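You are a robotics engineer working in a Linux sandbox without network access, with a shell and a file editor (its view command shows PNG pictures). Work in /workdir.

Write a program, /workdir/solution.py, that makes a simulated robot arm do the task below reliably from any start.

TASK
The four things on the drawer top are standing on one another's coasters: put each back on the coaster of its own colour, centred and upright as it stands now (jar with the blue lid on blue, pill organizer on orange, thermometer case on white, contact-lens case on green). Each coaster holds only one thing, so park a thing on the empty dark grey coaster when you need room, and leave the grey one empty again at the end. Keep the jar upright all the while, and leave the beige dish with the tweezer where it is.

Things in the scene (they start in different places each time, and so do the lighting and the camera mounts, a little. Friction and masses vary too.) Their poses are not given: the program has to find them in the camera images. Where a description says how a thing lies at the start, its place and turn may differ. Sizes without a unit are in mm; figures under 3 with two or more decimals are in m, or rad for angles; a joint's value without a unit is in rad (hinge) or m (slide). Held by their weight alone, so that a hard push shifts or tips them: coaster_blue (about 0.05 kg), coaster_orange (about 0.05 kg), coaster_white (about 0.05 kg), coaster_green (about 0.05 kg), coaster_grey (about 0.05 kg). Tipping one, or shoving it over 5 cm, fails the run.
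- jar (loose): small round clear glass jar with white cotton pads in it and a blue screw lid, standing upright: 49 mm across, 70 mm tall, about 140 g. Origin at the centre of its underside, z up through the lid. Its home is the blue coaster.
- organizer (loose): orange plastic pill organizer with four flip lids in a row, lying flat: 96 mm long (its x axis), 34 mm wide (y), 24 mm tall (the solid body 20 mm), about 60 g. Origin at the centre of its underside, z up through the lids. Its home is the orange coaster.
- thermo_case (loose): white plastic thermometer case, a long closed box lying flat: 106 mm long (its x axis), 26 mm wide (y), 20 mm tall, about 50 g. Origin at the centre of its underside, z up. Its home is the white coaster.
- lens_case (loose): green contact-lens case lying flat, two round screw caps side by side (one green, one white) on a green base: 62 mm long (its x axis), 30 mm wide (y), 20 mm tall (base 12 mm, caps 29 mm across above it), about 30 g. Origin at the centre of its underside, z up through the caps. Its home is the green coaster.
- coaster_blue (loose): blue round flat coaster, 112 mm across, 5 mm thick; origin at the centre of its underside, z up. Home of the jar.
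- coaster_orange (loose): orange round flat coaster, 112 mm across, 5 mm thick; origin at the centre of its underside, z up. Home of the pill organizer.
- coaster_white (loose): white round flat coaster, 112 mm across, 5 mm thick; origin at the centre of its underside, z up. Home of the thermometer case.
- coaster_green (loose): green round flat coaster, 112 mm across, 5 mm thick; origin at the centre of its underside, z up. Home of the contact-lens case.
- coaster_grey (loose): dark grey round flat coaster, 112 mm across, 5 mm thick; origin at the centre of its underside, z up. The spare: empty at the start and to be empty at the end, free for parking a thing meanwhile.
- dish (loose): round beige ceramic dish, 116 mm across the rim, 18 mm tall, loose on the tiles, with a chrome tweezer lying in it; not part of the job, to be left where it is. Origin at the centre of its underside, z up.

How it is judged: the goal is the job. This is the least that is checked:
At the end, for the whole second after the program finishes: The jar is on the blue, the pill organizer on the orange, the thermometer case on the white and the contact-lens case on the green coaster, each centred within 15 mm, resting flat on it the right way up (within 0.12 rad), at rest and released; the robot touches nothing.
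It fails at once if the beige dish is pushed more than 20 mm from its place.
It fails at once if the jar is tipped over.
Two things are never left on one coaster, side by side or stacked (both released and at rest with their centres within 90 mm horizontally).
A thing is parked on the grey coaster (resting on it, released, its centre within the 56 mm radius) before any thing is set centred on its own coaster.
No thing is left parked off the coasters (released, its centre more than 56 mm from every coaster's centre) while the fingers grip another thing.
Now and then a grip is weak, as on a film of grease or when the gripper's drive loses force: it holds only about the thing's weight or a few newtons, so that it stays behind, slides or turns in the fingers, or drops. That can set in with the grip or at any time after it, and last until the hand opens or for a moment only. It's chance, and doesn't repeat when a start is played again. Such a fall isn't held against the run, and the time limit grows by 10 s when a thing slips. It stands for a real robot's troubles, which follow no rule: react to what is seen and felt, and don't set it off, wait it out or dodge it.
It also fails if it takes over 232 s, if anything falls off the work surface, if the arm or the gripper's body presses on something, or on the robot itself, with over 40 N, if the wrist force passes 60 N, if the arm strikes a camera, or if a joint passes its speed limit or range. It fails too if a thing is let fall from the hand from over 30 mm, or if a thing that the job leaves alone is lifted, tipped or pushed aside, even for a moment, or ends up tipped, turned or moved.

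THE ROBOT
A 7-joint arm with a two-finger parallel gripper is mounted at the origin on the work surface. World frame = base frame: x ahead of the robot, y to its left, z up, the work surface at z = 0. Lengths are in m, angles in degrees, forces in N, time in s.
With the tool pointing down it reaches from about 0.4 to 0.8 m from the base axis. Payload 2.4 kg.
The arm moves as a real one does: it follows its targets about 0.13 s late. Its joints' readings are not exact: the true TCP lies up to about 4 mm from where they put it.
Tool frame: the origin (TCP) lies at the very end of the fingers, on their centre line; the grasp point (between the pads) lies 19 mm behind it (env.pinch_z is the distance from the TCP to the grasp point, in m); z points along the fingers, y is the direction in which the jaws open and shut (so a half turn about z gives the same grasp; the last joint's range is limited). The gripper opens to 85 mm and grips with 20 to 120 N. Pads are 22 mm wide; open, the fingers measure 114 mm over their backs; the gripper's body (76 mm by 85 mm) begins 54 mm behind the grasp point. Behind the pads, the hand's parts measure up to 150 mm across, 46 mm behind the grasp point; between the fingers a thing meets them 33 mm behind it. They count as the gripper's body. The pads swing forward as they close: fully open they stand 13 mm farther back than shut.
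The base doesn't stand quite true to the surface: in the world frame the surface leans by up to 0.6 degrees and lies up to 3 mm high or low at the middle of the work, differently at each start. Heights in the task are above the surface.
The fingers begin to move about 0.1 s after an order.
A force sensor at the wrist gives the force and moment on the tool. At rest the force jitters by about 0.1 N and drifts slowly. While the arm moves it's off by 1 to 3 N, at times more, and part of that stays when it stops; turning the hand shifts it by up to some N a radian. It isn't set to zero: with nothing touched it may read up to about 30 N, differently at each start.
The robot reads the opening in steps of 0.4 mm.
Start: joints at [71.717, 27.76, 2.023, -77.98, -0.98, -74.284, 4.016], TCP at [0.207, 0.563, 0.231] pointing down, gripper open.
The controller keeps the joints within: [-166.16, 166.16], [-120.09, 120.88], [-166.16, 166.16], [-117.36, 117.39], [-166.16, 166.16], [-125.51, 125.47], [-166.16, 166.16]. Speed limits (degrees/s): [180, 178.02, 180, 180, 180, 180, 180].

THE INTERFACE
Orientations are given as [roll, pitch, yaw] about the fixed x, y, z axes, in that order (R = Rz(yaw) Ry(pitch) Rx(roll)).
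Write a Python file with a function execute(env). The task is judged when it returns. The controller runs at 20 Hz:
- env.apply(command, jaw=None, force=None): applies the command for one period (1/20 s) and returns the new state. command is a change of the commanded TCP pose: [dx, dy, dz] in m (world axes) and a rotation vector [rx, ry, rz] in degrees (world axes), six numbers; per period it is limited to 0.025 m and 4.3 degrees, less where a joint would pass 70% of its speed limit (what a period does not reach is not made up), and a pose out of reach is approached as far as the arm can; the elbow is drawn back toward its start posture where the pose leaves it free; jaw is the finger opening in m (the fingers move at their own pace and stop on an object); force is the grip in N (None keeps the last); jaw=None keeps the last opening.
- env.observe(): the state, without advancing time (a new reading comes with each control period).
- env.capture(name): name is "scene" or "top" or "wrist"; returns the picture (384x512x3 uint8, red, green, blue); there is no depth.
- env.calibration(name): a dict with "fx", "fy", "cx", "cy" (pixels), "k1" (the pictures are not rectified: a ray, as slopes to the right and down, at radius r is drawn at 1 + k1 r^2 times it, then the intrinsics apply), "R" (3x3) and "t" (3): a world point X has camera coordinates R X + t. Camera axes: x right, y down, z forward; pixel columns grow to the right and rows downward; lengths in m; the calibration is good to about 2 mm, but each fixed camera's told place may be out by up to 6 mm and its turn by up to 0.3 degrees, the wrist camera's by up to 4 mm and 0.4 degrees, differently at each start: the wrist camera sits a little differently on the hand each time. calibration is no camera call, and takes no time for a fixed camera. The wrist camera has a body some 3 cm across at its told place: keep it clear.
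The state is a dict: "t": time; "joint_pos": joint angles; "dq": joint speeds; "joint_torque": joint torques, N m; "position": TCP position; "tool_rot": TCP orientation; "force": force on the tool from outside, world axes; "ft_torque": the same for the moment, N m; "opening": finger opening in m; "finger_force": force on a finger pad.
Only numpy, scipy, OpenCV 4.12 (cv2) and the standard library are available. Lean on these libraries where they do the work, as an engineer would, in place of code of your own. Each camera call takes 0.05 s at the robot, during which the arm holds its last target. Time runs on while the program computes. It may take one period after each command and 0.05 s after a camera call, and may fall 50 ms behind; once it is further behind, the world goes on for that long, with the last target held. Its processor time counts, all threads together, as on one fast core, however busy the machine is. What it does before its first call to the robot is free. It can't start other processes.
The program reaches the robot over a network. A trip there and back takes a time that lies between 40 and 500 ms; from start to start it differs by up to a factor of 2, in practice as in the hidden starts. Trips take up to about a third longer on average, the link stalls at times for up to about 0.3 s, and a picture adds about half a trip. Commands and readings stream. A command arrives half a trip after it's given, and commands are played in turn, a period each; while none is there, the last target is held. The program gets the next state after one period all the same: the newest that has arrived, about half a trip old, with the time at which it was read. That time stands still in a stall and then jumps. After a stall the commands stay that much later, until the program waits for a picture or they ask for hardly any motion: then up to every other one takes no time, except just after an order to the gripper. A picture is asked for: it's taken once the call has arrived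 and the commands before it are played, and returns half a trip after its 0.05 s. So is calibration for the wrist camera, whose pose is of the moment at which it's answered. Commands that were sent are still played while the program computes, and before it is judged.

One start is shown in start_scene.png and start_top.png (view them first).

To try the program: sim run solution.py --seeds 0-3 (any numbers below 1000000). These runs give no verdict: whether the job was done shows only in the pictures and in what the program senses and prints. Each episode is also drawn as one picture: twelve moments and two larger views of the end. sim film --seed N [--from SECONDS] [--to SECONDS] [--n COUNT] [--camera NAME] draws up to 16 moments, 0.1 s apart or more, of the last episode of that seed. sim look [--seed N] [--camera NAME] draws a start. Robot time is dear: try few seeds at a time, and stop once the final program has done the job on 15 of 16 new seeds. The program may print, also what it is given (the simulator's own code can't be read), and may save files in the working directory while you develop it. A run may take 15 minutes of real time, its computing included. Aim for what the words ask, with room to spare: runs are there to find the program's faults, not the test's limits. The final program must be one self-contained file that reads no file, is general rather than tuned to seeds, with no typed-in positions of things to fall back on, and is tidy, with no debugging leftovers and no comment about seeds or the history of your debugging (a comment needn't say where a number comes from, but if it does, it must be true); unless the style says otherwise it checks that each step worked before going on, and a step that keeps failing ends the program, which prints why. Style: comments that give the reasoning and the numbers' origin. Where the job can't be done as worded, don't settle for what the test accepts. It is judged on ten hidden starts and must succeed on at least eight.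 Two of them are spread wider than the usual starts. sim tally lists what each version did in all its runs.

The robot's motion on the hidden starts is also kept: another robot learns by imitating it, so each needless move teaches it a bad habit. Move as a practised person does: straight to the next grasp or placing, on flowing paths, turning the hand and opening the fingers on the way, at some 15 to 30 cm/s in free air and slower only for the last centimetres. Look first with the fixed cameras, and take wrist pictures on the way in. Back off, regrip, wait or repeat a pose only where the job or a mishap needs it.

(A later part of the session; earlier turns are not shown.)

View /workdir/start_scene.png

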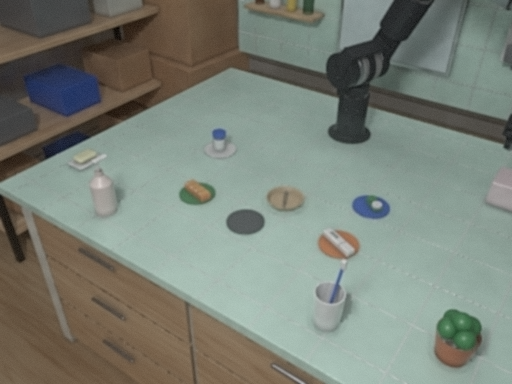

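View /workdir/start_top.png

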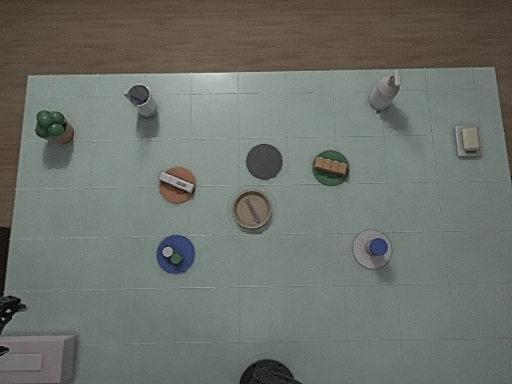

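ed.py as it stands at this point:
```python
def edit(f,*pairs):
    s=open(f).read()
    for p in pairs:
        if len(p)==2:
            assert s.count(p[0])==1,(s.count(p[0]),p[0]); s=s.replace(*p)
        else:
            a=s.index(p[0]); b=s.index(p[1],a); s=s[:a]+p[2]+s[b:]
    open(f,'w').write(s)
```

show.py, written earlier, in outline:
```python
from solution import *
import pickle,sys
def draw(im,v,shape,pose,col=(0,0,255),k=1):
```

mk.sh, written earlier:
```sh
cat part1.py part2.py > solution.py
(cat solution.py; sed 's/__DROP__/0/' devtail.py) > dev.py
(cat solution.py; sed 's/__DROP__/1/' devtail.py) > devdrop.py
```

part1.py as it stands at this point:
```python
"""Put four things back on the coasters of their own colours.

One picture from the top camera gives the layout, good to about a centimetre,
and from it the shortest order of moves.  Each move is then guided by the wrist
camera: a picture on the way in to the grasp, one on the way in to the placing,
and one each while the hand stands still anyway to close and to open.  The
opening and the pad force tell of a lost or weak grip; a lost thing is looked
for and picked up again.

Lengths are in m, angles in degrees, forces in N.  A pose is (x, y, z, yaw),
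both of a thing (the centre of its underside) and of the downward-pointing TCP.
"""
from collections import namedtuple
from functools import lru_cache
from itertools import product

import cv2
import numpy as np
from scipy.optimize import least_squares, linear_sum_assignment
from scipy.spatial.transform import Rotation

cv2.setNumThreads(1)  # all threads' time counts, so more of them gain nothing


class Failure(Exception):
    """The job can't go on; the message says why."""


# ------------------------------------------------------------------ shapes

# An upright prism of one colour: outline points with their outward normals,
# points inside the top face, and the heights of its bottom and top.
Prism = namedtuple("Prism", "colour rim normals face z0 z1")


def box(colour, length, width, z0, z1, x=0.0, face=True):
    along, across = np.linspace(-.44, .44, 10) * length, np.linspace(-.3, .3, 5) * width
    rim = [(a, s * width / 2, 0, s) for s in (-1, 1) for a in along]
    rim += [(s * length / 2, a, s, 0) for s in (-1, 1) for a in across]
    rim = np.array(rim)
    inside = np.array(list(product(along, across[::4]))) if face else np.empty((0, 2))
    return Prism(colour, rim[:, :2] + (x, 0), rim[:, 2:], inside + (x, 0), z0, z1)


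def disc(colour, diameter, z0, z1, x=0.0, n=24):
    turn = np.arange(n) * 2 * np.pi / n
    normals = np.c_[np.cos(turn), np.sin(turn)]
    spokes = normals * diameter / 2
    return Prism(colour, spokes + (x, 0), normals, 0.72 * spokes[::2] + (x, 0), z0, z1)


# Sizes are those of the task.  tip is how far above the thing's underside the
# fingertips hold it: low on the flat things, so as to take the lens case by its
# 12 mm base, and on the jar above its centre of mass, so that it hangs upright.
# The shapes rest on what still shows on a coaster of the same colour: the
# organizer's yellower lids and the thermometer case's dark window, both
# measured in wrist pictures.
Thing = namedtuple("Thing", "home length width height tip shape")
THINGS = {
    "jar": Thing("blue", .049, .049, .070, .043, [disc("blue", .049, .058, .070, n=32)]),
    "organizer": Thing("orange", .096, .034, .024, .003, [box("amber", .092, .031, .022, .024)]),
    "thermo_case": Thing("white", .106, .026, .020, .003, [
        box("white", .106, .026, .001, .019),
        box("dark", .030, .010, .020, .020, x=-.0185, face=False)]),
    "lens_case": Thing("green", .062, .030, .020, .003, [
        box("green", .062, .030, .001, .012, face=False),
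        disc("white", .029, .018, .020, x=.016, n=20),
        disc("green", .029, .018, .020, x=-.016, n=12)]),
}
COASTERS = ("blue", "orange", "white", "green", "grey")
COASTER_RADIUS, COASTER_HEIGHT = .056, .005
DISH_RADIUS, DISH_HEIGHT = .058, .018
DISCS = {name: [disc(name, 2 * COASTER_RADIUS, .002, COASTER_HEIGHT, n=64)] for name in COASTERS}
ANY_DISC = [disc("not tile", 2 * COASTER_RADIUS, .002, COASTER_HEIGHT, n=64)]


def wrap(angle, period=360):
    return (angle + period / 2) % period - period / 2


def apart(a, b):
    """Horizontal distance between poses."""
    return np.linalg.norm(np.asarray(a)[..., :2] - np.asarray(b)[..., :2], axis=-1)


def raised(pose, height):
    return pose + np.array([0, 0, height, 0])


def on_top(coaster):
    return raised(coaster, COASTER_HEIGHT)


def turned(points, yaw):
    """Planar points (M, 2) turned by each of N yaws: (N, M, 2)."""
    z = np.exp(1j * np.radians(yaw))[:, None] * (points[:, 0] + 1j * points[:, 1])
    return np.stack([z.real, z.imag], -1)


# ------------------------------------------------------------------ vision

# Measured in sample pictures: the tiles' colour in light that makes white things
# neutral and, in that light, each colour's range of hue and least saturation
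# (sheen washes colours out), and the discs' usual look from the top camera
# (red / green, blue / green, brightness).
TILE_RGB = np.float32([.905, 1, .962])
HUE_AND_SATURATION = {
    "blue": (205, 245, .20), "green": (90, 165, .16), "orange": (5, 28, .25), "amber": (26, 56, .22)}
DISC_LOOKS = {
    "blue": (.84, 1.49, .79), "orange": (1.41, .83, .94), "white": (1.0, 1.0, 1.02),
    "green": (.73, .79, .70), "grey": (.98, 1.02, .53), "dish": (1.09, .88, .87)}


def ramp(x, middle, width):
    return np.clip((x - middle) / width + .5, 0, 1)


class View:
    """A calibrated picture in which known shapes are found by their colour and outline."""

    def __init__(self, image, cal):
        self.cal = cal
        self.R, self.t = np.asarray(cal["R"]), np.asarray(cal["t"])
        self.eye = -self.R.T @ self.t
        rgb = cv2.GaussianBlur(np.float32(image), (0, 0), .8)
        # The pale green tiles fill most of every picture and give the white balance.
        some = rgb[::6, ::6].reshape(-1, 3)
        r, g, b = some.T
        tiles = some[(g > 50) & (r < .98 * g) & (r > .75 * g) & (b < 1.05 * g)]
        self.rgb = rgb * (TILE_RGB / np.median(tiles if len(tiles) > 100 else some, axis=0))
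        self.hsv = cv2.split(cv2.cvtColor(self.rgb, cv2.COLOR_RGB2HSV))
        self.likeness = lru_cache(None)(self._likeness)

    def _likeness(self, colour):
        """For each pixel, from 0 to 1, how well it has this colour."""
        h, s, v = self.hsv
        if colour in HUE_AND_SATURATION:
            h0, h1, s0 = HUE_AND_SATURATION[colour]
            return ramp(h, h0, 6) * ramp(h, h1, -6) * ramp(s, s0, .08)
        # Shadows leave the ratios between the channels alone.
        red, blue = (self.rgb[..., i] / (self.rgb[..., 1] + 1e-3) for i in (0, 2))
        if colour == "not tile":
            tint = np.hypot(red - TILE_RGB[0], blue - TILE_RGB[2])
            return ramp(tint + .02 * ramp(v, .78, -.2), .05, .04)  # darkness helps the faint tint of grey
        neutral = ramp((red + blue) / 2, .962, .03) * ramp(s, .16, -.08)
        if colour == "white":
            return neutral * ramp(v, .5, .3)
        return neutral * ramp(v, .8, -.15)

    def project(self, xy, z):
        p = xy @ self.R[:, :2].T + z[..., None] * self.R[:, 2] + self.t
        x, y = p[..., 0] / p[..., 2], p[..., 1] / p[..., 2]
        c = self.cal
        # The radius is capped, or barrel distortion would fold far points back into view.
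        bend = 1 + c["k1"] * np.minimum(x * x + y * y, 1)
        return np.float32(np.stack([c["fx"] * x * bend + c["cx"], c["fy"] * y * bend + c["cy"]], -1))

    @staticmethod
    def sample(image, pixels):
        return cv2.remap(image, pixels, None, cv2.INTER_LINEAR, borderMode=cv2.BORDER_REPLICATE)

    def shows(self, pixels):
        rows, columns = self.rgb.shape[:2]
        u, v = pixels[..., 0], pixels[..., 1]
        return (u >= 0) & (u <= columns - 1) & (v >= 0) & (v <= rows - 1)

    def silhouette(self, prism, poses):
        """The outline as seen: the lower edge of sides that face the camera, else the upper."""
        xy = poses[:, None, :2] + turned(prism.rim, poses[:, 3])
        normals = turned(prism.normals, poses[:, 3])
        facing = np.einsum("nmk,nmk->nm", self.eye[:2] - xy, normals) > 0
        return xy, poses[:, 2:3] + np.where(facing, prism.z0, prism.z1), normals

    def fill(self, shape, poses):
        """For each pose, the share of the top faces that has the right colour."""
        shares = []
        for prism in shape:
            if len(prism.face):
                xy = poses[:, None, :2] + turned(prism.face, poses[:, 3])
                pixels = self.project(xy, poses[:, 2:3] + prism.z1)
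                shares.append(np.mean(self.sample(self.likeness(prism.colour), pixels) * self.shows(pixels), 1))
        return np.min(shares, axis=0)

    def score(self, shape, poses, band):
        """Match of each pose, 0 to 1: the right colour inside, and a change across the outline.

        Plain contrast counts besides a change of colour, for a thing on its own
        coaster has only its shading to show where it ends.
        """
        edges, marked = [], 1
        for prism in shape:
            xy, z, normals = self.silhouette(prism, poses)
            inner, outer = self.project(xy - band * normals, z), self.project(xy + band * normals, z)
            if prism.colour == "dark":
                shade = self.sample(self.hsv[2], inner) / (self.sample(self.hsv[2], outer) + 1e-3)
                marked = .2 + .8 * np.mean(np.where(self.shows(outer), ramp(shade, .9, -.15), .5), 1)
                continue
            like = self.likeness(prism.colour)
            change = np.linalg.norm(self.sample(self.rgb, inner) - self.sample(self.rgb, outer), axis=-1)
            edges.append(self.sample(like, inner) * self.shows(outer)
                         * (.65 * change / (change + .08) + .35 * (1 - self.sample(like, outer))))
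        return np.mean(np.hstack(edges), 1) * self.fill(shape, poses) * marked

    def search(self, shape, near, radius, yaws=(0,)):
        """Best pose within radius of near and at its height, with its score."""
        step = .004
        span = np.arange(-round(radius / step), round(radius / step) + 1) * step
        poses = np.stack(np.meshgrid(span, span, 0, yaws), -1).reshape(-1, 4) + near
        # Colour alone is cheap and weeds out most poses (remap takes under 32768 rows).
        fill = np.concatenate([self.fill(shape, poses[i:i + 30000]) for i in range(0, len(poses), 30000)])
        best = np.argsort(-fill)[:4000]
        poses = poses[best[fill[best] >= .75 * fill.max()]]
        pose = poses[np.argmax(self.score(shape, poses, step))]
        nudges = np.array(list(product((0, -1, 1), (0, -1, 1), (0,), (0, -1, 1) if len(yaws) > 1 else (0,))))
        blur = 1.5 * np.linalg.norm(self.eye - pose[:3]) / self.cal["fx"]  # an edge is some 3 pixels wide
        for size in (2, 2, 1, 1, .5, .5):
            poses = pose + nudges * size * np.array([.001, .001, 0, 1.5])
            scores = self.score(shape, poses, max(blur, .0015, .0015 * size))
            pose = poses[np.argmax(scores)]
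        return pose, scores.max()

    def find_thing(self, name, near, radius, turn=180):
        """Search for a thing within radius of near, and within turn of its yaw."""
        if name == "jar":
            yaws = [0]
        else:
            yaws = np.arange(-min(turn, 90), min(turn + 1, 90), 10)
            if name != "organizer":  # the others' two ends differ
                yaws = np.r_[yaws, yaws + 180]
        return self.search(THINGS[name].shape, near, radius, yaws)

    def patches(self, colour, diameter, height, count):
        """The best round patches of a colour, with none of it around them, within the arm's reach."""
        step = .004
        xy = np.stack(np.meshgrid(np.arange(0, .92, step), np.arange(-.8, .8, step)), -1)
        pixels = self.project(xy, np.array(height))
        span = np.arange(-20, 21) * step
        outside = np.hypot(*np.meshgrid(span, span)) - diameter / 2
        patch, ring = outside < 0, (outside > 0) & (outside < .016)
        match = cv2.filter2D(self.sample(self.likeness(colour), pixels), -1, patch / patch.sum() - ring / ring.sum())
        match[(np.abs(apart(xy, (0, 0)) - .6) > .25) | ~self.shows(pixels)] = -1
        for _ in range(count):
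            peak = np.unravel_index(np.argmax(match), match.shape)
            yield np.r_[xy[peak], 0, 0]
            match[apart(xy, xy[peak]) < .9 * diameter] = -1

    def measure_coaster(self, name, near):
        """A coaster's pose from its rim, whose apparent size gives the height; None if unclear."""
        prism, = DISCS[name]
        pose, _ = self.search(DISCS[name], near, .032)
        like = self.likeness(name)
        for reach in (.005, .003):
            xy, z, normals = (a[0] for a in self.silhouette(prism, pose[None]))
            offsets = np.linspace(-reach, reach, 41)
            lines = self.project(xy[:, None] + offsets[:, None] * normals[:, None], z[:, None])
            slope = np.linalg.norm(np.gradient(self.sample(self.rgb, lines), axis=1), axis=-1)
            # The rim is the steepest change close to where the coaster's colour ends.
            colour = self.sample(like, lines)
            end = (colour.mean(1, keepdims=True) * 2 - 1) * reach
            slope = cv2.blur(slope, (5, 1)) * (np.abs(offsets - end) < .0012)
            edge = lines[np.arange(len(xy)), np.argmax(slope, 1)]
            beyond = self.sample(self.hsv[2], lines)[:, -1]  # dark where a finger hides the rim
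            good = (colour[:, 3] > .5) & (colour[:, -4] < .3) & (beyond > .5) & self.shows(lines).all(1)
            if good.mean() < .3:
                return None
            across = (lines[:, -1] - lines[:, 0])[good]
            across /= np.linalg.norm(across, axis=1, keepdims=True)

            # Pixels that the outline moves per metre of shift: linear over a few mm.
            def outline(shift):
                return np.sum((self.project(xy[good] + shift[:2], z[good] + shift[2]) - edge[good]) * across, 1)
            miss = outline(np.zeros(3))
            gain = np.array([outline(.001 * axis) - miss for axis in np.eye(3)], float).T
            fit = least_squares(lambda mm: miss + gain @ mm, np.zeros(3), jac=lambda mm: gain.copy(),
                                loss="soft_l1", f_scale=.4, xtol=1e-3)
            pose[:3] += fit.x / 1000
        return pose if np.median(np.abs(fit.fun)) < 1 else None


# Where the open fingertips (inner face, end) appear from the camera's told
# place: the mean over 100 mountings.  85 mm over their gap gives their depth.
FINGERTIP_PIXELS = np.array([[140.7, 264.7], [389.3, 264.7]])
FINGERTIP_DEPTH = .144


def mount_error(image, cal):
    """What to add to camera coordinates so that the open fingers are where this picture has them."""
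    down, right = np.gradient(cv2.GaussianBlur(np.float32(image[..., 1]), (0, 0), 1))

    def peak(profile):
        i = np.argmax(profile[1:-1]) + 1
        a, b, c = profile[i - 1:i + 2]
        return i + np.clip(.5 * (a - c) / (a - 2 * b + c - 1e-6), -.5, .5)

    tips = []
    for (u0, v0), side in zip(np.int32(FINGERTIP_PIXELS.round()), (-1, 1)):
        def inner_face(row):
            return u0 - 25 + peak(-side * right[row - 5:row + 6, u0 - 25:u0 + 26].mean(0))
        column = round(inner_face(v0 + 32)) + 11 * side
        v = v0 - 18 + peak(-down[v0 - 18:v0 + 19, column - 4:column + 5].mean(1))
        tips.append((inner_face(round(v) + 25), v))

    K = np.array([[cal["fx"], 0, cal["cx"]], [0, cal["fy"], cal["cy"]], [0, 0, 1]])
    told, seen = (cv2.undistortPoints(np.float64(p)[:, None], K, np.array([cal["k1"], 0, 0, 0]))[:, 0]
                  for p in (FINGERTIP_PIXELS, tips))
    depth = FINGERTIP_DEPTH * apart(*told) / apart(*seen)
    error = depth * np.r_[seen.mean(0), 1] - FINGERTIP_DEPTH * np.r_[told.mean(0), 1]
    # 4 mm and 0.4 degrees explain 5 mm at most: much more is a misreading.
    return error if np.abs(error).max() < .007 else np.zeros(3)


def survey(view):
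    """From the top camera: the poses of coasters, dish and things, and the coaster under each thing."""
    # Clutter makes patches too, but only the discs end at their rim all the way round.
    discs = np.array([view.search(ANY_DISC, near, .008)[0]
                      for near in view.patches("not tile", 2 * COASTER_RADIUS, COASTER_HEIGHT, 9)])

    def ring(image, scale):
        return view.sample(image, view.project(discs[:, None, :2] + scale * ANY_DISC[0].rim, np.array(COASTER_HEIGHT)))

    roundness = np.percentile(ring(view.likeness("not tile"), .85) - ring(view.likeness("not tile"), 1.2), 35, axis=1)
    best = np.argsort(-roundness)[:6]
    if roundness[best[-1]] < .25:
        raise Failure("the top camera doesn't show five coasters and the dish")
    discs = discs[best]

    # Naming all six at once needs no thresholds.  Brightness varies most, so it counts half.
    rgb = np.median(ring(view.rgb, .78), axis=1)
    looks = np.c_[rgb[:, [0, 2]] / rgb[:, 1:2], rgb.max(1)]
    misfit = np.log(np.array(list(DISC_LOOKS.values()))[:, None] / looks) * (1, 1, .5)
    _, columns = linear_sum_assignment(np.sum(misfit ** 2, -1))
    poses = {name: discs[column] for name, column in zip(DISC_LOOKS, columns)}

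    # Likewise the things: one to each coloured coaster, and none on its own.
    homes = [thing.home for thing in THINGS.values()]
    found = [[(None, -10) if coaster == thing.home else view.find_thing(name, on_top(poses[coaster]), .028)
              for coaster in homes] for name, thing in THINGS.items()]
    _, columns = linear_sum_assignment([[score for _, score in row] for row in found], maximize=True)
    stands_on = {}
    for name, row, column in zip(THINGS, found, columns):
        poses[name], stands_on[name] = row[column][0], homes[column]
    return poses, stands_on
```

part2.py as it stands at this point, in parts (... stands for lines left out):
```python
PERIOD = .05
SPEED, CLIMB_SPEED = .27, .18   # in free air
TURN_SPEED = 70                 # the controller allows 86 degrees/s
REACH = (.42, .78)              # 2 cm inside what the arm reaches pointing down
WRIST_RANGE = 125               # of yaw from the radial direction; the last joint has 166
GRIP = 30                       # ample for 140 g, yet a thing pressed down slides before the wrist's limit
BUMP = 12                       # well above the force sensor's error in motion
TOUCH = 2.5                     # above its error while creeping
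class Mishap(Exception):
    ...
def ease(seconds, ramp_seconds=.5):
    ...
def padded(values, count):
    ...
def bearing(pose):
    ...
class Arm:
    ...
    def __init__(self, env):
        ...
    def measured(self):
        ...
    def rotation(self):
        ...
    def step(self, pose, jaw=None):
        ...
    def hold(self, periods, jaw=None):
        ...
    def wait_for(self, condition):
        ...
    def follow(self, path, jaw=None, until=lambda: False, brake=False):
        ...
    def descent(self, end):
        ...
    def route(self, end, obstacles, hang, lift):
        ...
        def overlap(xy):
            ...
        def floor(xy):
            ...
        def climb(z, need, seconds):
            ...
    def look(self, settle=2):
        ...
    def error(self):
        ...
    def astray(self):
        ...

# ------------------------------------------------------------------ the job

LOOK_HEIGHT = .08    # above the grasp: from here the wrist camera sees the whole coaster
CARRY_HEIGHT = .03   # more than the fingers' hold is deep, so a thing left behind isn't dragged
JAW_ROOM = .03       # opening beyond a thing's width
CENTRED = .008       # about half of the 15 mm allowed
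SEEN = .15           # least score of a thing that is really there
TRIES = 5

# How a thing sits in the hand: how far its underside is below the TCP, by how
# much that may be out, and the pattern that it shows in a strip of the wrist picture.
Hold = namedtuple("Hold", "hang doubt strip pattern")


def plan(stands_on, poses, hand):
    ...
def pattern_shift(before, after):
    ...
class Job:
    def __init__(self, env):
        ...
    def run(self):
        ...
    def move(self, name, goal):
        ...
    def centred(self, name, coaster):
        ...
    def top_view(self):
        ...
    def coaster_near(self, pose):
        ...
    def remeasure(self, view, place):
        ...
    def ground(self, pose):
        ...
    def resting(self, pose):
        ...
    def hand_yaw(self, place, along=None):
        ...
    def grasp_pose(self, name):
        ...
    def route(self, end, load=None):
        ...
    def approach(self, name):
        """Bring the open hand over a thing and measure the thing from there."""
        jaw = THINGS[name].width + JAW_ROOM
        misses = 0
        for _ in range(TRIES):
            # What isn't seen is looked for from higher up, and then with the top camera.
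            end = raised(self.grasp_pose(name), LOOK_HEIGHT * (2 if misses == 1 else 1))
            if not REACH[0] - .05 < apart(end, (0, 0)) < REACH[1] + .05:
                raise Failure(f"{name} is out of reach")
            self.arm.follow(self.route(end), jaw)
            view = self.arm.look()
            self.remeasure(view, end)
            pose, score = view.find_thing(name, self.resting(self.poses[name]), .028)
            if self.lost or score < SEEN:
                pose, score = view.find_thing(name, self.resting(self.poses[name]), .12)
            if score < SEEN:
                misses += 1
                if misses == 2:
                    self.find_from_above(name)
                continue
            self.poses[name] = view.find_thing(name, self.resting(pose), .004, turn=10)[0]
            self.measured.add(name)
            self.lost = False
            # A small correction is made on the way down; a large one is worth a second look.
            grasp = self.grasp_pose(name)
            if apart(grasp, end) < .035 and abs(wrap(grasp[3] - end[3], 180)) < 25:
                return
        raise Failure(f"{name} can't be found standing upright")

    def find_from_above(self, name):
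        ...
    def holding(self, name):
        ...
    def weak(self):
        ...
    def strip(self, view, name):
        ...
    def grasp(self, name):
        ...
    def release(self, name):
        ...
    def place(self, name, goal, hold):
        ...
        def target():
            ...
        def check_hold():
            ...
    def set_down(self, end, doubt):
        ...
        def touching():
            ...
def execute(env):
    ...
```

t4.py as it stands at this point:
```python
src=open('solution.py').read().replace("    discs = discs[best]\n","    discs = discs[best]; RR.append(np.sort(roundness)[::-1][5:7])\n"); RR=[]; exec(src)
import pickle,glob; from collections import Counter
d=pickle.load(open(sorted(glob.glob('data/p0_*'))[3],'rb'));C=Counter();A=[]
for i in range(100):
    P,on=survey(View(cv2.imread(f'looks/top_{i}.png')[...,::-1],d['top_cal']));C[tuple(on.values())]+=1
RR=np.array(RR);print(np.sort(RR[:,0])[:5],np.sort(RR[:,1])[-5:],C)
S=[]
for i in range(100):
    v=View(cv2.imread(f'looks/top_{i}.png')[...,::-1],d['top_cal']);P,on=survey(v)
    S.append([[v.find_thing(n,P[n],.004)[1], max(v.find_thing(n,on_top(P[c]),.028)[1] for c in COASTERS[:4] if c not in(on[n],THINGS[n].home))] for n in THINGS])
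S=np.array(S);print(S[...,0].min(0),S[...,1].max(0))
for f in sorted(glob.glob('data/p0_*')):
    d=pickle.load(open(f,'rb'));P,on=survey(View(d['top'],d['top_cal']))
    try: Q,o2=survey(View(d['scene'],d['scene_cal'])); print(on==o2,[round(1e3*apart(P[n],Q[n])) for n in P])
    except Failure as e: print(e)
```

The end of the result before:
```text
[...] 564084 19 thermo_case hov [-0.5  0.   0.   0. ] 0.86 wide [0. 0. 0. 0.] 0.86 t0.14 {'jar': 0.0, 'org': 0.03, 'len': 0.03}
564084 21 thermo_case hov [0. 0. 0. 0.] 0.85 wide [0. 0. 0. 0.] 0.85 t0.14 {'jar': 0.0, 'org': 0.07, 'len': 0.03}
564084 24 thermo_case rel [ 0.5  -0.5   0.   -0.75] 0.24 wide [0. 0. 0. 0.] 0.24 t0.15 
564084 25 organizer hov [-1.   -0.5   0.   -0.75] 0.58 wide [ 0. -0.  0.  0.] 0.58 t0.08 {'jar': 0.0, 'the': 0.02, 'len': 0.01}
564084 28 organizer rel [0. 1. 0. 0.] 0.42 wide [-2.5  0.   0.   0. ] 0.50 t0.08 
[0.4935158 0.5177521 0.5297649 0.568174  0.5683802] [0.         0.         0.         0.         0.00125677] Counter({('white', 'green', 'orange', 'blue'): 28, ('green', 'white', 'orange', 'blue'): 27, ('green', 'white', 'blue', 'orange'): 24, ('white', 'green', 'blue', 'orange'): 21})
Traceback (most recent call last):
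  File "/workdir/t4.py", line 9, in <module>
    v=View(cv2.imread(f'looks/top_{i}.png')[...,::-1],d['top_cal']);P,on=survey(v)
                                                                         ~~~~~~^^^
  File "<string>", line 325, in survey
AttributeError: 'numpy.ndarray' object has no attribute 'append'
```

```bash
cd /workdir; python3 - <<'E'
from ed import edit
edit('part1.py',
('"home length width height tip shape"','"home length width height tip seen shape"'),
('.070, .043, [','.070, .043, .35, ['),('.024, .003, [','.024, .003, .2, ['),('.026, .020, .003, [','.026, .020, .003, .14, ['),('.030, .020, .003, [','.030, .020, .003, .2, ['),
('# The shapes rest on','# seen is the least score that counts as finding it, above what other things reach.\n# The shapes rest on'))
s=open('part2.py').read().replace("SEEN = .15           # least score of a thing that is really there\n","").replace('SEEN','THINGS[name].seen'); open('part2.py','w').write(s)
edit('part2.py',
('            pose, score = view.find_thing(name, self.resting(self.poses[name]), .028)','            if score < THINGS[name].seen:\n                misses','''            # A thing that has fallen a few cm has hardly turned.
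            near = self.resting(self.poses[name])
            pose, score = view.find_thing(name, near, .08 if self.lost else .032, turn=40)
            if self.lost or score < .4:
                other, other_score = view.find_thing(name, near, .12)
                if other_score > 1.15 * score:
                    pose, score = other, other_score
'''))
E
sh mk.sh; sed -i 's/^RR=np.array(RR);print(np.sort(RR\[:,0\])\[:5\],np.sort(RR\[:,1\])/R2=np.array(RR);print(np.sort(R2[:,0])[:5],np.sort(R2[:,1])/' t4.py; python3 t4.py; sim run dev.py --seeds 2-5 | tee out.txt;  python3 show.py $(awk '/tag/{print $2}' out.txt)
```

```text
[0.4935158 0.5177521 0.5297649 0.568174  0.5683802] [0.         0.         0.         0.         0.00125677] Counter({('white', 'green', 'orange', 'blue'): 28, ('green', 'white', 'orange', 'blue'): 27, ('green', 'white', 'blue', 'orange'): 24, ('white', 'green', 'blue', 'orange'): 21})
[0.591903   0.40107122 0.673673   0.20384479] [0.         0.01276356 0.07868576 0.        ]
True [26, 25, 13, 21, 15, 15, 17, 21, 17, 17]
the top camera doesn't show five coasters and the dish
True [25, 26, 10, 8, 9, 26, 8, 11, 14, 15]
the top camera doesn't show five coasters and the dish
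seed 2: ran (59.93 s, 0.28 s of it while the program computed)
  peaks (forces smoothed over 0.04 s; joint_speed as a share of its limit): {'wrist_N': 31.13, 'joint_speed': 0.29}
  printed:
    tag 278488
    organizer: the grip is weak, taking hold again
    organizer is on grey, 1.6 mm from its centre
    lens_case is on green, 1.0 mm from its centre
    organizer is on orange, 2.1 mm from its centre
    thermo_case is on grey, 1.7 mm from its centre
    jar is on blue, 1.0 mm from its centre
    thermo_case is on white, 2.1 mm from its centre
seed 3: ran (53.27 s, 0.46 s of it while the program computed)
  peaks (forces smoothed over 0.04 s; joint_speed as a share of its limit): {'wrist_N': 18.62, 'joint_speed': 0.24}
  printed:
    tag 268711
    lens_case is on grey, 1.3 mm from its centre
    jar: moved in the fingers, feeling for the coaster
    jar is on blue, 1.7 mm from its centre
    thermo_case is on white, 2.1 mm from its centre
    organizer is on orange, 4.6 mm from its centre
    lens_case: slipped out of the fingers
    lens_case is on green, 1.3 mm from its centre
seed 4: ran (52.83 s, 0.46 s of it while the program computed)
  peaks (forces smoothed over 0.04 s; joint_speed as a share of its limit): {'wrist_N': 32.77, 'joint_speed': 0.44}
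  printed:
    tag 268842
    lens_case is on grey, 0.7 mm from its centre
    organizer is on orange, 5.6 mm from its centre
    thermo_case is on white, 2.2 mm from its centre
    jar is on blue, 1.7 mm from its centre
    lens_case: slipped out of the fingers
    lens_case is on green, 1.2 mm from its centre
seed 5: ran (53.19 s, 0.29 s of it while the program computed)
  peaks (forces smoothed over 0.04 s; joint_speed as a share of its limit): {'wrist_N': 32.39, 'joint_speed': 0.27}
  printed:
    tag 323872
    thermo_case is on grey, 0.7 mm from its centre
    organizer: the grip is weak, taking hold again
    organizer is on orange, 3.6 mm from its centre
    lens_case is on green, 3.7 mm from its centre
    jar is on blue, 1.8 mm from its centre
    thermo_case is on white, 3.1 mm from its centre
seed 2 drawn, picture: /workdir/pics/film_11_2.png
seed 3 drawn, picture: /workdir/pics/film_11_3.png
seed 4 drawn, picture: /workdir/pics/film_11_4.png
seed 5 drawn, picture: /workdir/pics/film_11_5.png
4 run
== 278488
1 t=3.5 op=0.0639 ff=0 | green d=[-4.4 -2.8 -1.7] | organizer d=[-0.5  4.   0.   0. ] sc=0.70 
2 t=5.4 op=0.0341 ff=2 
3 t=5.8 op=0.0341 ff=2 
4 t=6.9 op=0.0334 ff=32 | green d=[-0.  -1.1  1.2] 
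5 t=10.3 op=0.0334 ff=31 | grey d=[-3.7 -1.5 -3.8] | shift 0 | set n=26 dz=0.8 fmax=19.3
6 t=12.3 op=0.0639 ff=0 | grey d=[-0.  -0.2  1. ] | organizer d=[1. 1. 0. 0.] sc=0.44 
7 t=14.5 op=0.0600 ff=0 | orange d=[4.8 0.2 1.4] | lens_case d=[-7.   1.   0.   0.8] sc=0.75 
8 t=16.2 op=0.0291 ff=31 | orange d=[1.2 0.3 0.5] 
9 t=19.0 op=0.0291 ff=30 | green d=[ 0.1  0.6 -0.2] | shift 0 | set n=30 dz=-0.3 fmax=25.5
10 t=21.2 op=0.0600 ff=0 | green d=[ 0.1 -0.4  0.1] | lens_case d=[1. 0. 0. 1.] sc=0.55 
11 t=24.5 op=0.0639 ff=0 | grey d=[ 0.1 -0.2 -0.6] | organizer d=[-2.  -1.5  0.   0. ] sc=0.66 
12 t=26.4 op=0.0334 ff=31 | grey d=[-0.3  0.3  0.3] 
13 t=28.6 op=0.0334 ff=30 | orange d=[-1.2  0.1 -1.1] | shift 0 | set n=26 dz=0.8 fmax=33.0
14 t=30.5 op=0.0639 ff=0 | orange d=[ 0.7 -0.3  0.9] | organizer d=[-1.   1.   0.  -0.8] sc=0.46 
15 t=32.6 op=0.0560 ff=0 | blue d=[-2.1 -0.2 -1.6] | thermo_case d=[-3.   1.5  0.   0. ] sc=0.93 
16 t=34.3 op=0.0255 ff=30 | blue d=[-0.2  0.4  0.8] 
17 t=36.2 op=0.0255 ff=30 | grey d=[-0.1 -0.2 -0.5] | shift 0 | set n=29 dz=-0.2 fmax=16.3
18 t=38.4 op=0.0560 ff=0 | grey d=[0.7 0.3 0.8] | thermo_case d=[-1.  0.  0.  0.] sc=0.50 
19 t=41.3 op=0.0790 ff=0 | white d=[-2.6 -0.7  1.7] | jar d=[0. 1. 0. 0.] sc=0.91 
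20 t=43.0 op=0.0477 ff=30 | white d=[0.1 0.6 0.9] 
21 t=46.1 op=0.0477 ff=31 | blue d=[-0.4 -0.7 -0.2] | shift 0 | set n=39 dz=-0.8 fmax=18.1
22 t=48.7 op=0.0790 ff=0 | blue d=[0.2 0.5 0.3] | jar d=[1. 0. 0. 0.] sc=0.82 
23 t=50.7 op=0.0560 ff=0 | grey d=[ 0.1 -0.1 -0.5] | thermo_case d=[2. 0. 0. 0.] sc=0.94 
24 t=52.4 op=0.0251 ff=31 | grey d=[-0.3  0.1 -0.2] 
25 t=55.3 op=0.0251 ff=30 | white d=[0.3 0.7 0.1] | shift 0 | set n=27 dz=1.0 fmax=18.5
26 t=57.4 op=0.0560 ff=0 | white d=[-0.7 -0.6  0.4] | thermo_case d=[-1.   1.5  0.   0. ] sc=0.31 
== 268711
1 t=3.9 op=0.0600 ff=0 | blue d=[ 3.4  2.7 -5.6] | lens_case d=[-1.5 -2.   0.   3.8] sc=0.70 
2 t=5.6 op=0.0291 ff=29 | blue d=[-0.9 -0.8  0.6] 
3 t=7.5 op=0.0291 ff=29 | grey d=[-4.4 -1.4  0.4] | shift 0 | set n=32 dz=-0.2 fmax=17.9
4 t=9.8 op=0.0600 ff=0 | grey d=[ 0.8 -0.7  0.9] | lens_case d=[ -0.5  -0.5   0.  180.5] sc=0.57 
5 t=12.4 op=0.0790 ff=0 | white d=[-2.4 -1.  -3.4] | jar d=[0. 0. 0. 0.] sc=0.89 
6 t=14.2 op=0.0477 ff=30 | white d=[-0.  -0.2  1.1] 
7 t=17.6 op=0.0477 ff=31 | blue d=[ 0.3  0.9 -0.1] | shift 5 | set n=59 dz=3.2 fmax=16.2
8 t=21.2 op=0.0790 ff=0 | blue d=[-0.3 -1.   0.2] | jar d=[0.5 0.5 0.  0. ] sc=0.83 
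9 t=23.6 op=0.0560 ff=0 | orange d=[3.5 7.1 4. ] | thermo_case d=[-2.5 -5.5  0.   0. ] sc=0.91 
10 t=25.4 op=0.0251 ff=32 | orange d=[-0.8 -1.3  0.1] 
11 t=28.1 op=0.0251 ff=32 | white d=[0.6 1.6 0. ] | shift 0 | set n=29 dz=0.5 fmax=19.0
12 t=30.2 op=0.0560 ff=0 | white d=[-0.1 -0.6  1.2] | thermo_case d=[-0.5  1.5  0.   0. ] sc=0.49 
13 t=33.3 op=0.0639 ff=0 | green d=[-0.8 -7.6  1.7] | organizer d=[ 1.   0.5  0.  -0.8] sc=0.59 
14 t=35.0 op=0.0334 ff=31 | green NONE
15 t=36.9 op=0.0334 ff=31 | orange d=[ 0.4 -2.  -0.3] | shift 0 | set n=26 dz=1.7 fmax=14.3
16 t=38.9 op=0.0639 ff=0 | orange d=[0.3 0.5 0.4] | organizer d=[ 1.5  5.   0.  -0.8] sc=0.44 
17 t=40.8 op=0.0600 ff=0 | grey d=[-1.1 -0.3 -1.3] | lens_case d=[-0.5  0.5  0.   0.8] sc=0.68 
18 t=42.5 op=0.0291 ff=31 | grey d=[1.2 0.4 0.5] 
19 t=44.7 op=0.0600 ff=0 | grey d=[-0.5 -0.4 -0.5] | lens_case d=[ -2.   -1.5   0.  180. ] sc=0.68 | lens_case d=[ -2.   -1.5   0.  180. ] sc=0.68 
20 t=46.6 op=0.0291 ff=32 | grey d=[0.5 0.4 0.4] 
21 t=48.4 op=0.0291 ff=31 | green d=[-0.1  2.3  0.2] | shift 0 | set n=35 dz=-1.5 fmax=11.7
22 t=50.8 op=0.0600 ff=0 | green d=[ 0.5 -0.3  0.5] | lens_case d=[  1.5   0.5   0.  176.8] sc=0.34 
== 268842
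1 t=4.0 op=0.0600 ff=0 | orange d=[8.8 1.2 0. ] | lens_case d=[-5.5 -0.5  0.  -3.8] sc=0.75 
2 t=5.7 op=0.0291 ff=30 | orange d=[-0.7 -0.9  0.8] 
3 t=7.5 op=0.0291 ff=30 | grey d=[-5.7 -3.3 -0.9] | shift 0 | set n=26 dz=0.1 fmax=12.1
4 t=9.4 op=0.0600 ff=0 | grey d=[-0.   0.5  0.8] | lens_case d=[0.5 0.  0.  0.8] sc=0.75 
5 t=12.0 op=0.0639 ff=0 | white d=[-0.6 -1.   1.1] | organizer d=[2.5 1.  0.  0. ] sc=0.52 
6 t=13.7 op=0.0334 ff=31 | white d=[1.  0.9 0.8] 
7 t=15.9 op=0.0334 ff=30 | orange d=[-0.4  0.2 -0. ] | shift 0 | set n=31 dz=-0.5 fmax=31.3
8 t=18.1 op=0.0639 ff=0 | orange d=[-0.3 -0.5  1.1] | organizer d=[4. 3. 0. 0.] sc=0.45 
9 t=20.8 op=0.0560 ff=0 | blue d=[ 5.7  3.4 -1.3] | thermo_case d=[-3.5 -1.   0.   0. ] sc=0.91 
10 t=22.4 op=0.0255 ff=31 | blue d=[-1.  -0.3  0.6] 
11 t=24.5 op=0.0255 ff=31 | white d=[ 1.   1.2 -0. ] | shift 0 | set n=29 dz=0.0 fmax=33.8
12 t=26.6 op=0.0560 ff=0 | white d=[0. 0. 1.] | thermo_case d=[1. 2. 0. 0.] sc=0.38 
13 t=29.6 op=0.0790 ff=0 | green d=[-4.5 -0.8  1.8] | jar d=[1.  1.5 0.  0. ] sc=0.86 
14 t=31.3 op=0.0477 ff=30 | green d=[ 1.2 -0.5 -0.2] 
15 t=35.1 op=0.0477 ff=31 | blue d=[ 0.6  0.1 -0.6] | shift 0 | set n=30 dz=1.2 fmax=12.8
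16 t=37.2 op=0.0790 ff=0 | blue d=[-0.2 -0.4  1. ] | jar d=[ 1.5 -0.5  0.   0. ] sc=0.83 
17 t=40.5 op=0.0600 ff=0 | grey d=[ 0.5 -0.6 -0.4] | lens_case d=[0.5 0.  0.  0.8] sc=0.75 
18 t=42.2 op=0.0291 ff=30 | grey d=[-0.1  0.9  0.1] 
19 t=44.3 op=0.0600 ff=0 | grey d=[ 0.3 -0.4 -0.2] | lens_case d=[0.  0.5 0.  0.8] sc=0.74 | lens_case d=[0.  0.5 0.  0.8] sc=0.74 
20 t=46.1 op=0.0291 ff=31 | grey d=[-0.2  0.4  0.2] 
21 t=48.0 op=0.0291 ff=30 | green d=[-1.  -0.5 -0.2] | shift 0 | set n=33 dz=-0.4 fmax=24.3
22 t=50.4 op=0.0600 ff=0 | green d=[-0.1 -0.1  0.2] | lens_case d=[-0.5  1.   0.  -1.5] sc=0.57 
== 323872
1 t=4.8 op=0.0560 ff=0 | orange d=[ 6.8 -2.2 -4.5] | thermo_case d=[-4.5 -2.   0.   0. ] sc=0.92 
2 t=6.6 op=0.0255 ff=31 | orange d=[-1.7 -0.3  1.6] 
3 t=8.6 op=0.0255 ff=30 | grey d=[-6.6 -2.   2.6] | shift 0 | set n=35 dz=-0.6 fmax=16.5
4 t=11.2 op=0.0560 ff=0 | grey d=[-0.5 -0.   0.5] | thermo_case d=[ -0.    0.5   0.  180. ] sc=0.61 
5 t=14.2 op=0.0639 ff=0 | green d=[ 0.2  1.6 -0.3] | organizer d=[ 2.  -3.5  0.   0. ] sc=0.55 
6 t=16.1 op=0.0337 ff=6 
7 t=16.6 op=0.0337 ff=6 
8 t=17.8 op=0.0334 ff=31 | green d=[ 0.3 -0.2 -0.3] 
9 t=20.2 op=0.0334 ff=31 | orange d=[-1.6  2.   0.5] | shift 0 | set n=20 dz=2.9 fmax=17.4
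10 t=21.9 op=0.0639 ff=0 | orange d=[ 0.3 -0.7  1.3] | organizer d=[3.5 1.  0.  0. ] sc=0.47 
11 t=24.6 op=0.0600 ff=0 | blue d=[ 3.3 -3.9 -1.8] | lens_case d=[-3.5  4.   0.  -1.5] sc=0.77 
12 t=26.4 op=0.0291 ff=31 | blue d=[1.  1.1 0.6] 
13 t=28.6 op=0.0291 ff=30 | green d=[ 1.2 -0.1 -2.3] | shift 0 | set n=36 dz=-0.8 fmax=12.2
14 t=31.1 op=0.0600 ff=0 | green d=[-0.4 -0.  -0.1] | lens_case d=[-4.  -1.   0.  18.5] sc=0.56 
15 t=33.1 op=0.0790 ff=0 | white d=[-2.8  5.6 -3.4] | jar d=[ 1.  -0.5  0.   0. ] sc=0.89 
16 t=35.0 op=0.0477 ff=30 | white d=[ 0.7 -0.8  1.2] 
17 t=37.1 op=0.0477 ff=31 | blue d=[-0.5  0.1 -0.5] | shift 0 | set n=48 dz=-1.0 fmax=23.3
18 t=40.4 op=0.0790 ff=0 | blue d=[-0.2  0.2  0.2] | jar d=[ 0.5 -1.5  0.   0. ] sc=0.81 
19 t=43.3 op=0.0560 ff=0 | grey d=[ 1.   1.5 -0. ] | thermo_case d=[0. 1. 0. 0.] sc=0.93 
20 t=45.1 op=0.0255 ff=30 | grey d=[-0.9  1.  -0.1] 
21 t=48.4 op=0.0255 ff=30 | white d=[ 0.6 -0.2 -0.3] | shift 0 | set n=30 dz=1.1 fmax=18.7
22 t=50.6 op=0.0560 ff=0 | white d=[-1.1  0.1  1. ] | thermo_case d=[0. 3. 0. 0.] sc=0.48
```

```bash
cd /workdir; cat > t8.py <<'E'
from show import *
for tag,ks in (('278488',(13,9)),('268842',(7,11))):
    log,pics,fits=pickle.load(open(f'data/r_{tag}.pkl','rb'))
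    cz=pics[0][2]['position'][2]+np.cumsum([l[0][2] for l in log])
    for k,fn,a,kw,r in fits:
        if fn!='set' or k not in ks: continue
        sl=slice(r[1]-18,r[1]+6);L=log[sl]; f0=log[r[0]][2]['force'][2]
        print('  cmd',(1e3*(cz[sl]-a[0][2])).round(1)); print('  z  ',np.array([1e3*(l[2]['position'][2]-a[0][2]) for l in L]).round(1)); print('  f  ',np.array([l[2]['force'][2]-f0 for l in L]).round(1))
E
python3 t8.py
cat > traj.py <<'E'
from show import *
o=[]
for tag in sys.argv[1:]:
    log,pics,fits=pickle.load(open(f'data/r_{tag}.pkl','rb')); v=View(*pics[0][:2])
    P=np.array([l[2]['position'] for l in log]); t=np.array([l[2]['t'] for l in log]); Q=np.array([l[2]['joint_pos'] for l in log]); print(tag,Q.min(0).round(),Q.max(0).round())
    im=cv2.resize(pics[0][0][...,::-1],None,fx=2,fy=2); px=np.int32(v.project(P[:,:2],P[:,2])*2)
    for i in range(len(P)-1): cv2.line(im,tuple(px[i]),tuple(px[i+1]),(0,0,255) if log[i][2]['finger_force']>1 else (0,255,255),1,cv2.LINE_AA)
    g=np.full((440,1200,3),255,np.uint8); sp=np.array([np.linalg.norm(l[0][:3])*20 for l in log])
    for y,c in ((P[:,2]*1800,(255,0,0)),(sp*1000,(0,150,0))): cv2.polylines(g,[np.int32(np.c_[t/t[-1]*1200,430-y])],False,c,1,cv2.LINE_AA)
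    g[130]=0
    o.append(np.hstack([im[220:660,160:860],g]))
cv2.imwrite('m.png',np.vstack(o))
E
python3 traj.py 278488 268711 268842 323872
```

View /workdir/m.png

```text
  cmd [ 1.4  1.1  0.8  0.6  0.3  0.  -0.2 -0.5 -0.8 -1.  -1.3 -1.6 -1.8 -2.1 -2.4 -2.6 -2.9  0.2  0.2  0.2  0.2  0.2  0.2  0.4]
  z   [ 8.4  5.7  4.7  3.9  3.1  2.9  2.6  2.2  2.   1.7  1.3  0.9  0.6  0.3  0.1 -0.1 -0.3 -0.3 -0.3 -0.4 -0.4 -0.4 -0.4 -0.1]
  f   [-0.4 -0.1 -0.1  0.  -0.1 -0.2 -0.2 -0.1 -0.   0.  -0.  -0.2 -0.1  0.1 -0.2 -0.2  5.8 10.1 10.7 14.7 18.7 21.9 25.5  0.3]
  cmd [ 2.9  2.3  1.9  1.7  1.4  1.1  0.9  0.6  0.3  0.1 -0.2 -0.5 -0.7 -1.  -1.3 -1.5 -1.8  1.3  1.3  1.3  1.3  1.3  1.3  1.5]
  z   [25.4 21.7 17.7 13.6  7.9  5.6  4.8  3.8  3.   2.7  2.5  2.1  1.9  1.8  1.5  1.   0.8  0.8  0.8  0.7  0.7  0.7  0.7  0.8]
  f   [ 0.7  0.8 -0.1 -0.3  0.2  0.2 -0.3 -0.1  0.1  0.4  0.3  0.3  0.2  0.3  0.3  0.2  8.6 13.4 16.2 22.  23.4 27.2 33.   0.5]
  cmd [ 0.9  0.6  0.3 -0.1 -0.4 -0.7 -1.  -1.3 -1.6 -1.9 -2.2 -2.5 -2.8 -3.1 -3.4 -3.7 -4.1 -0.  -0.  -0.  -0.  -0.  -0.   0.2]
  z   [ 6.1  4.3  3.7  3.2  3.1  2.7  2.4  2.1  2.   1.4  1.1  0.7  0.4  0.1 -0.2 -0.4 -0.5 -0.5 -0.5 -0.5 -0.6 -0.6 -0.6  0.1]
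  f   [-0.9 -0.4 -0.3 -0.3 -0.1  0.1 -0.1  0.2  0.2  0.2 -0.   0.   0.   0.2 -0.1  1.1 12.3 16.2 21.5 25.6 28.5 31.3 30.9  0.7]
  cmd [ 1.5  1.2  0.9  0.6  0.3 -0.1 -0.4 -0.7 -1.  -1.3 -1.6 -1.9 -2.2 -2.5 -2.8 -3.1 -3.4  0.6  0.6  0.6  0.6  0.6  0.6  0.8]
  z   [ 9.8  8.1  6.1  4.7  3.6  3.1  3.   2.7  2.3  2.1  1.8  1.4  0.9  0.6  0.4  0.1  0.1  0.   0.   0.  -0.  -0.  -0.   0.7]
  f   [ 0.1  0.1  0.  -0.2 -0.3  0.1  0.2 -0.1 -0.1 -0.  -0.1  0.   0.1  0.3  0.3  0.6 13.3 13.9 16.3 24.8 29.  32.  33.8  0.6]
278488 [ -20.   21.  -16. -117.   -3.  -74.  -47.] [ 72.  50.   3. -73.  13. -34.  49.]
268711 [ -26.   22.  -10. -111.  -13.  -74.  -70.] [ 72.  54.  18. -64.   6. -44.  24.]
268842 [ -22.   17.  -25. -115.   -5.  -74.  -44.] [ 72.  53.   8. -67.  17. -36. 121.]
323872 [ -17.   22.  -22. -112.   -4.  -74.  -97.] [ 72.  50.   5. -71.  17. -38.  96.]
```

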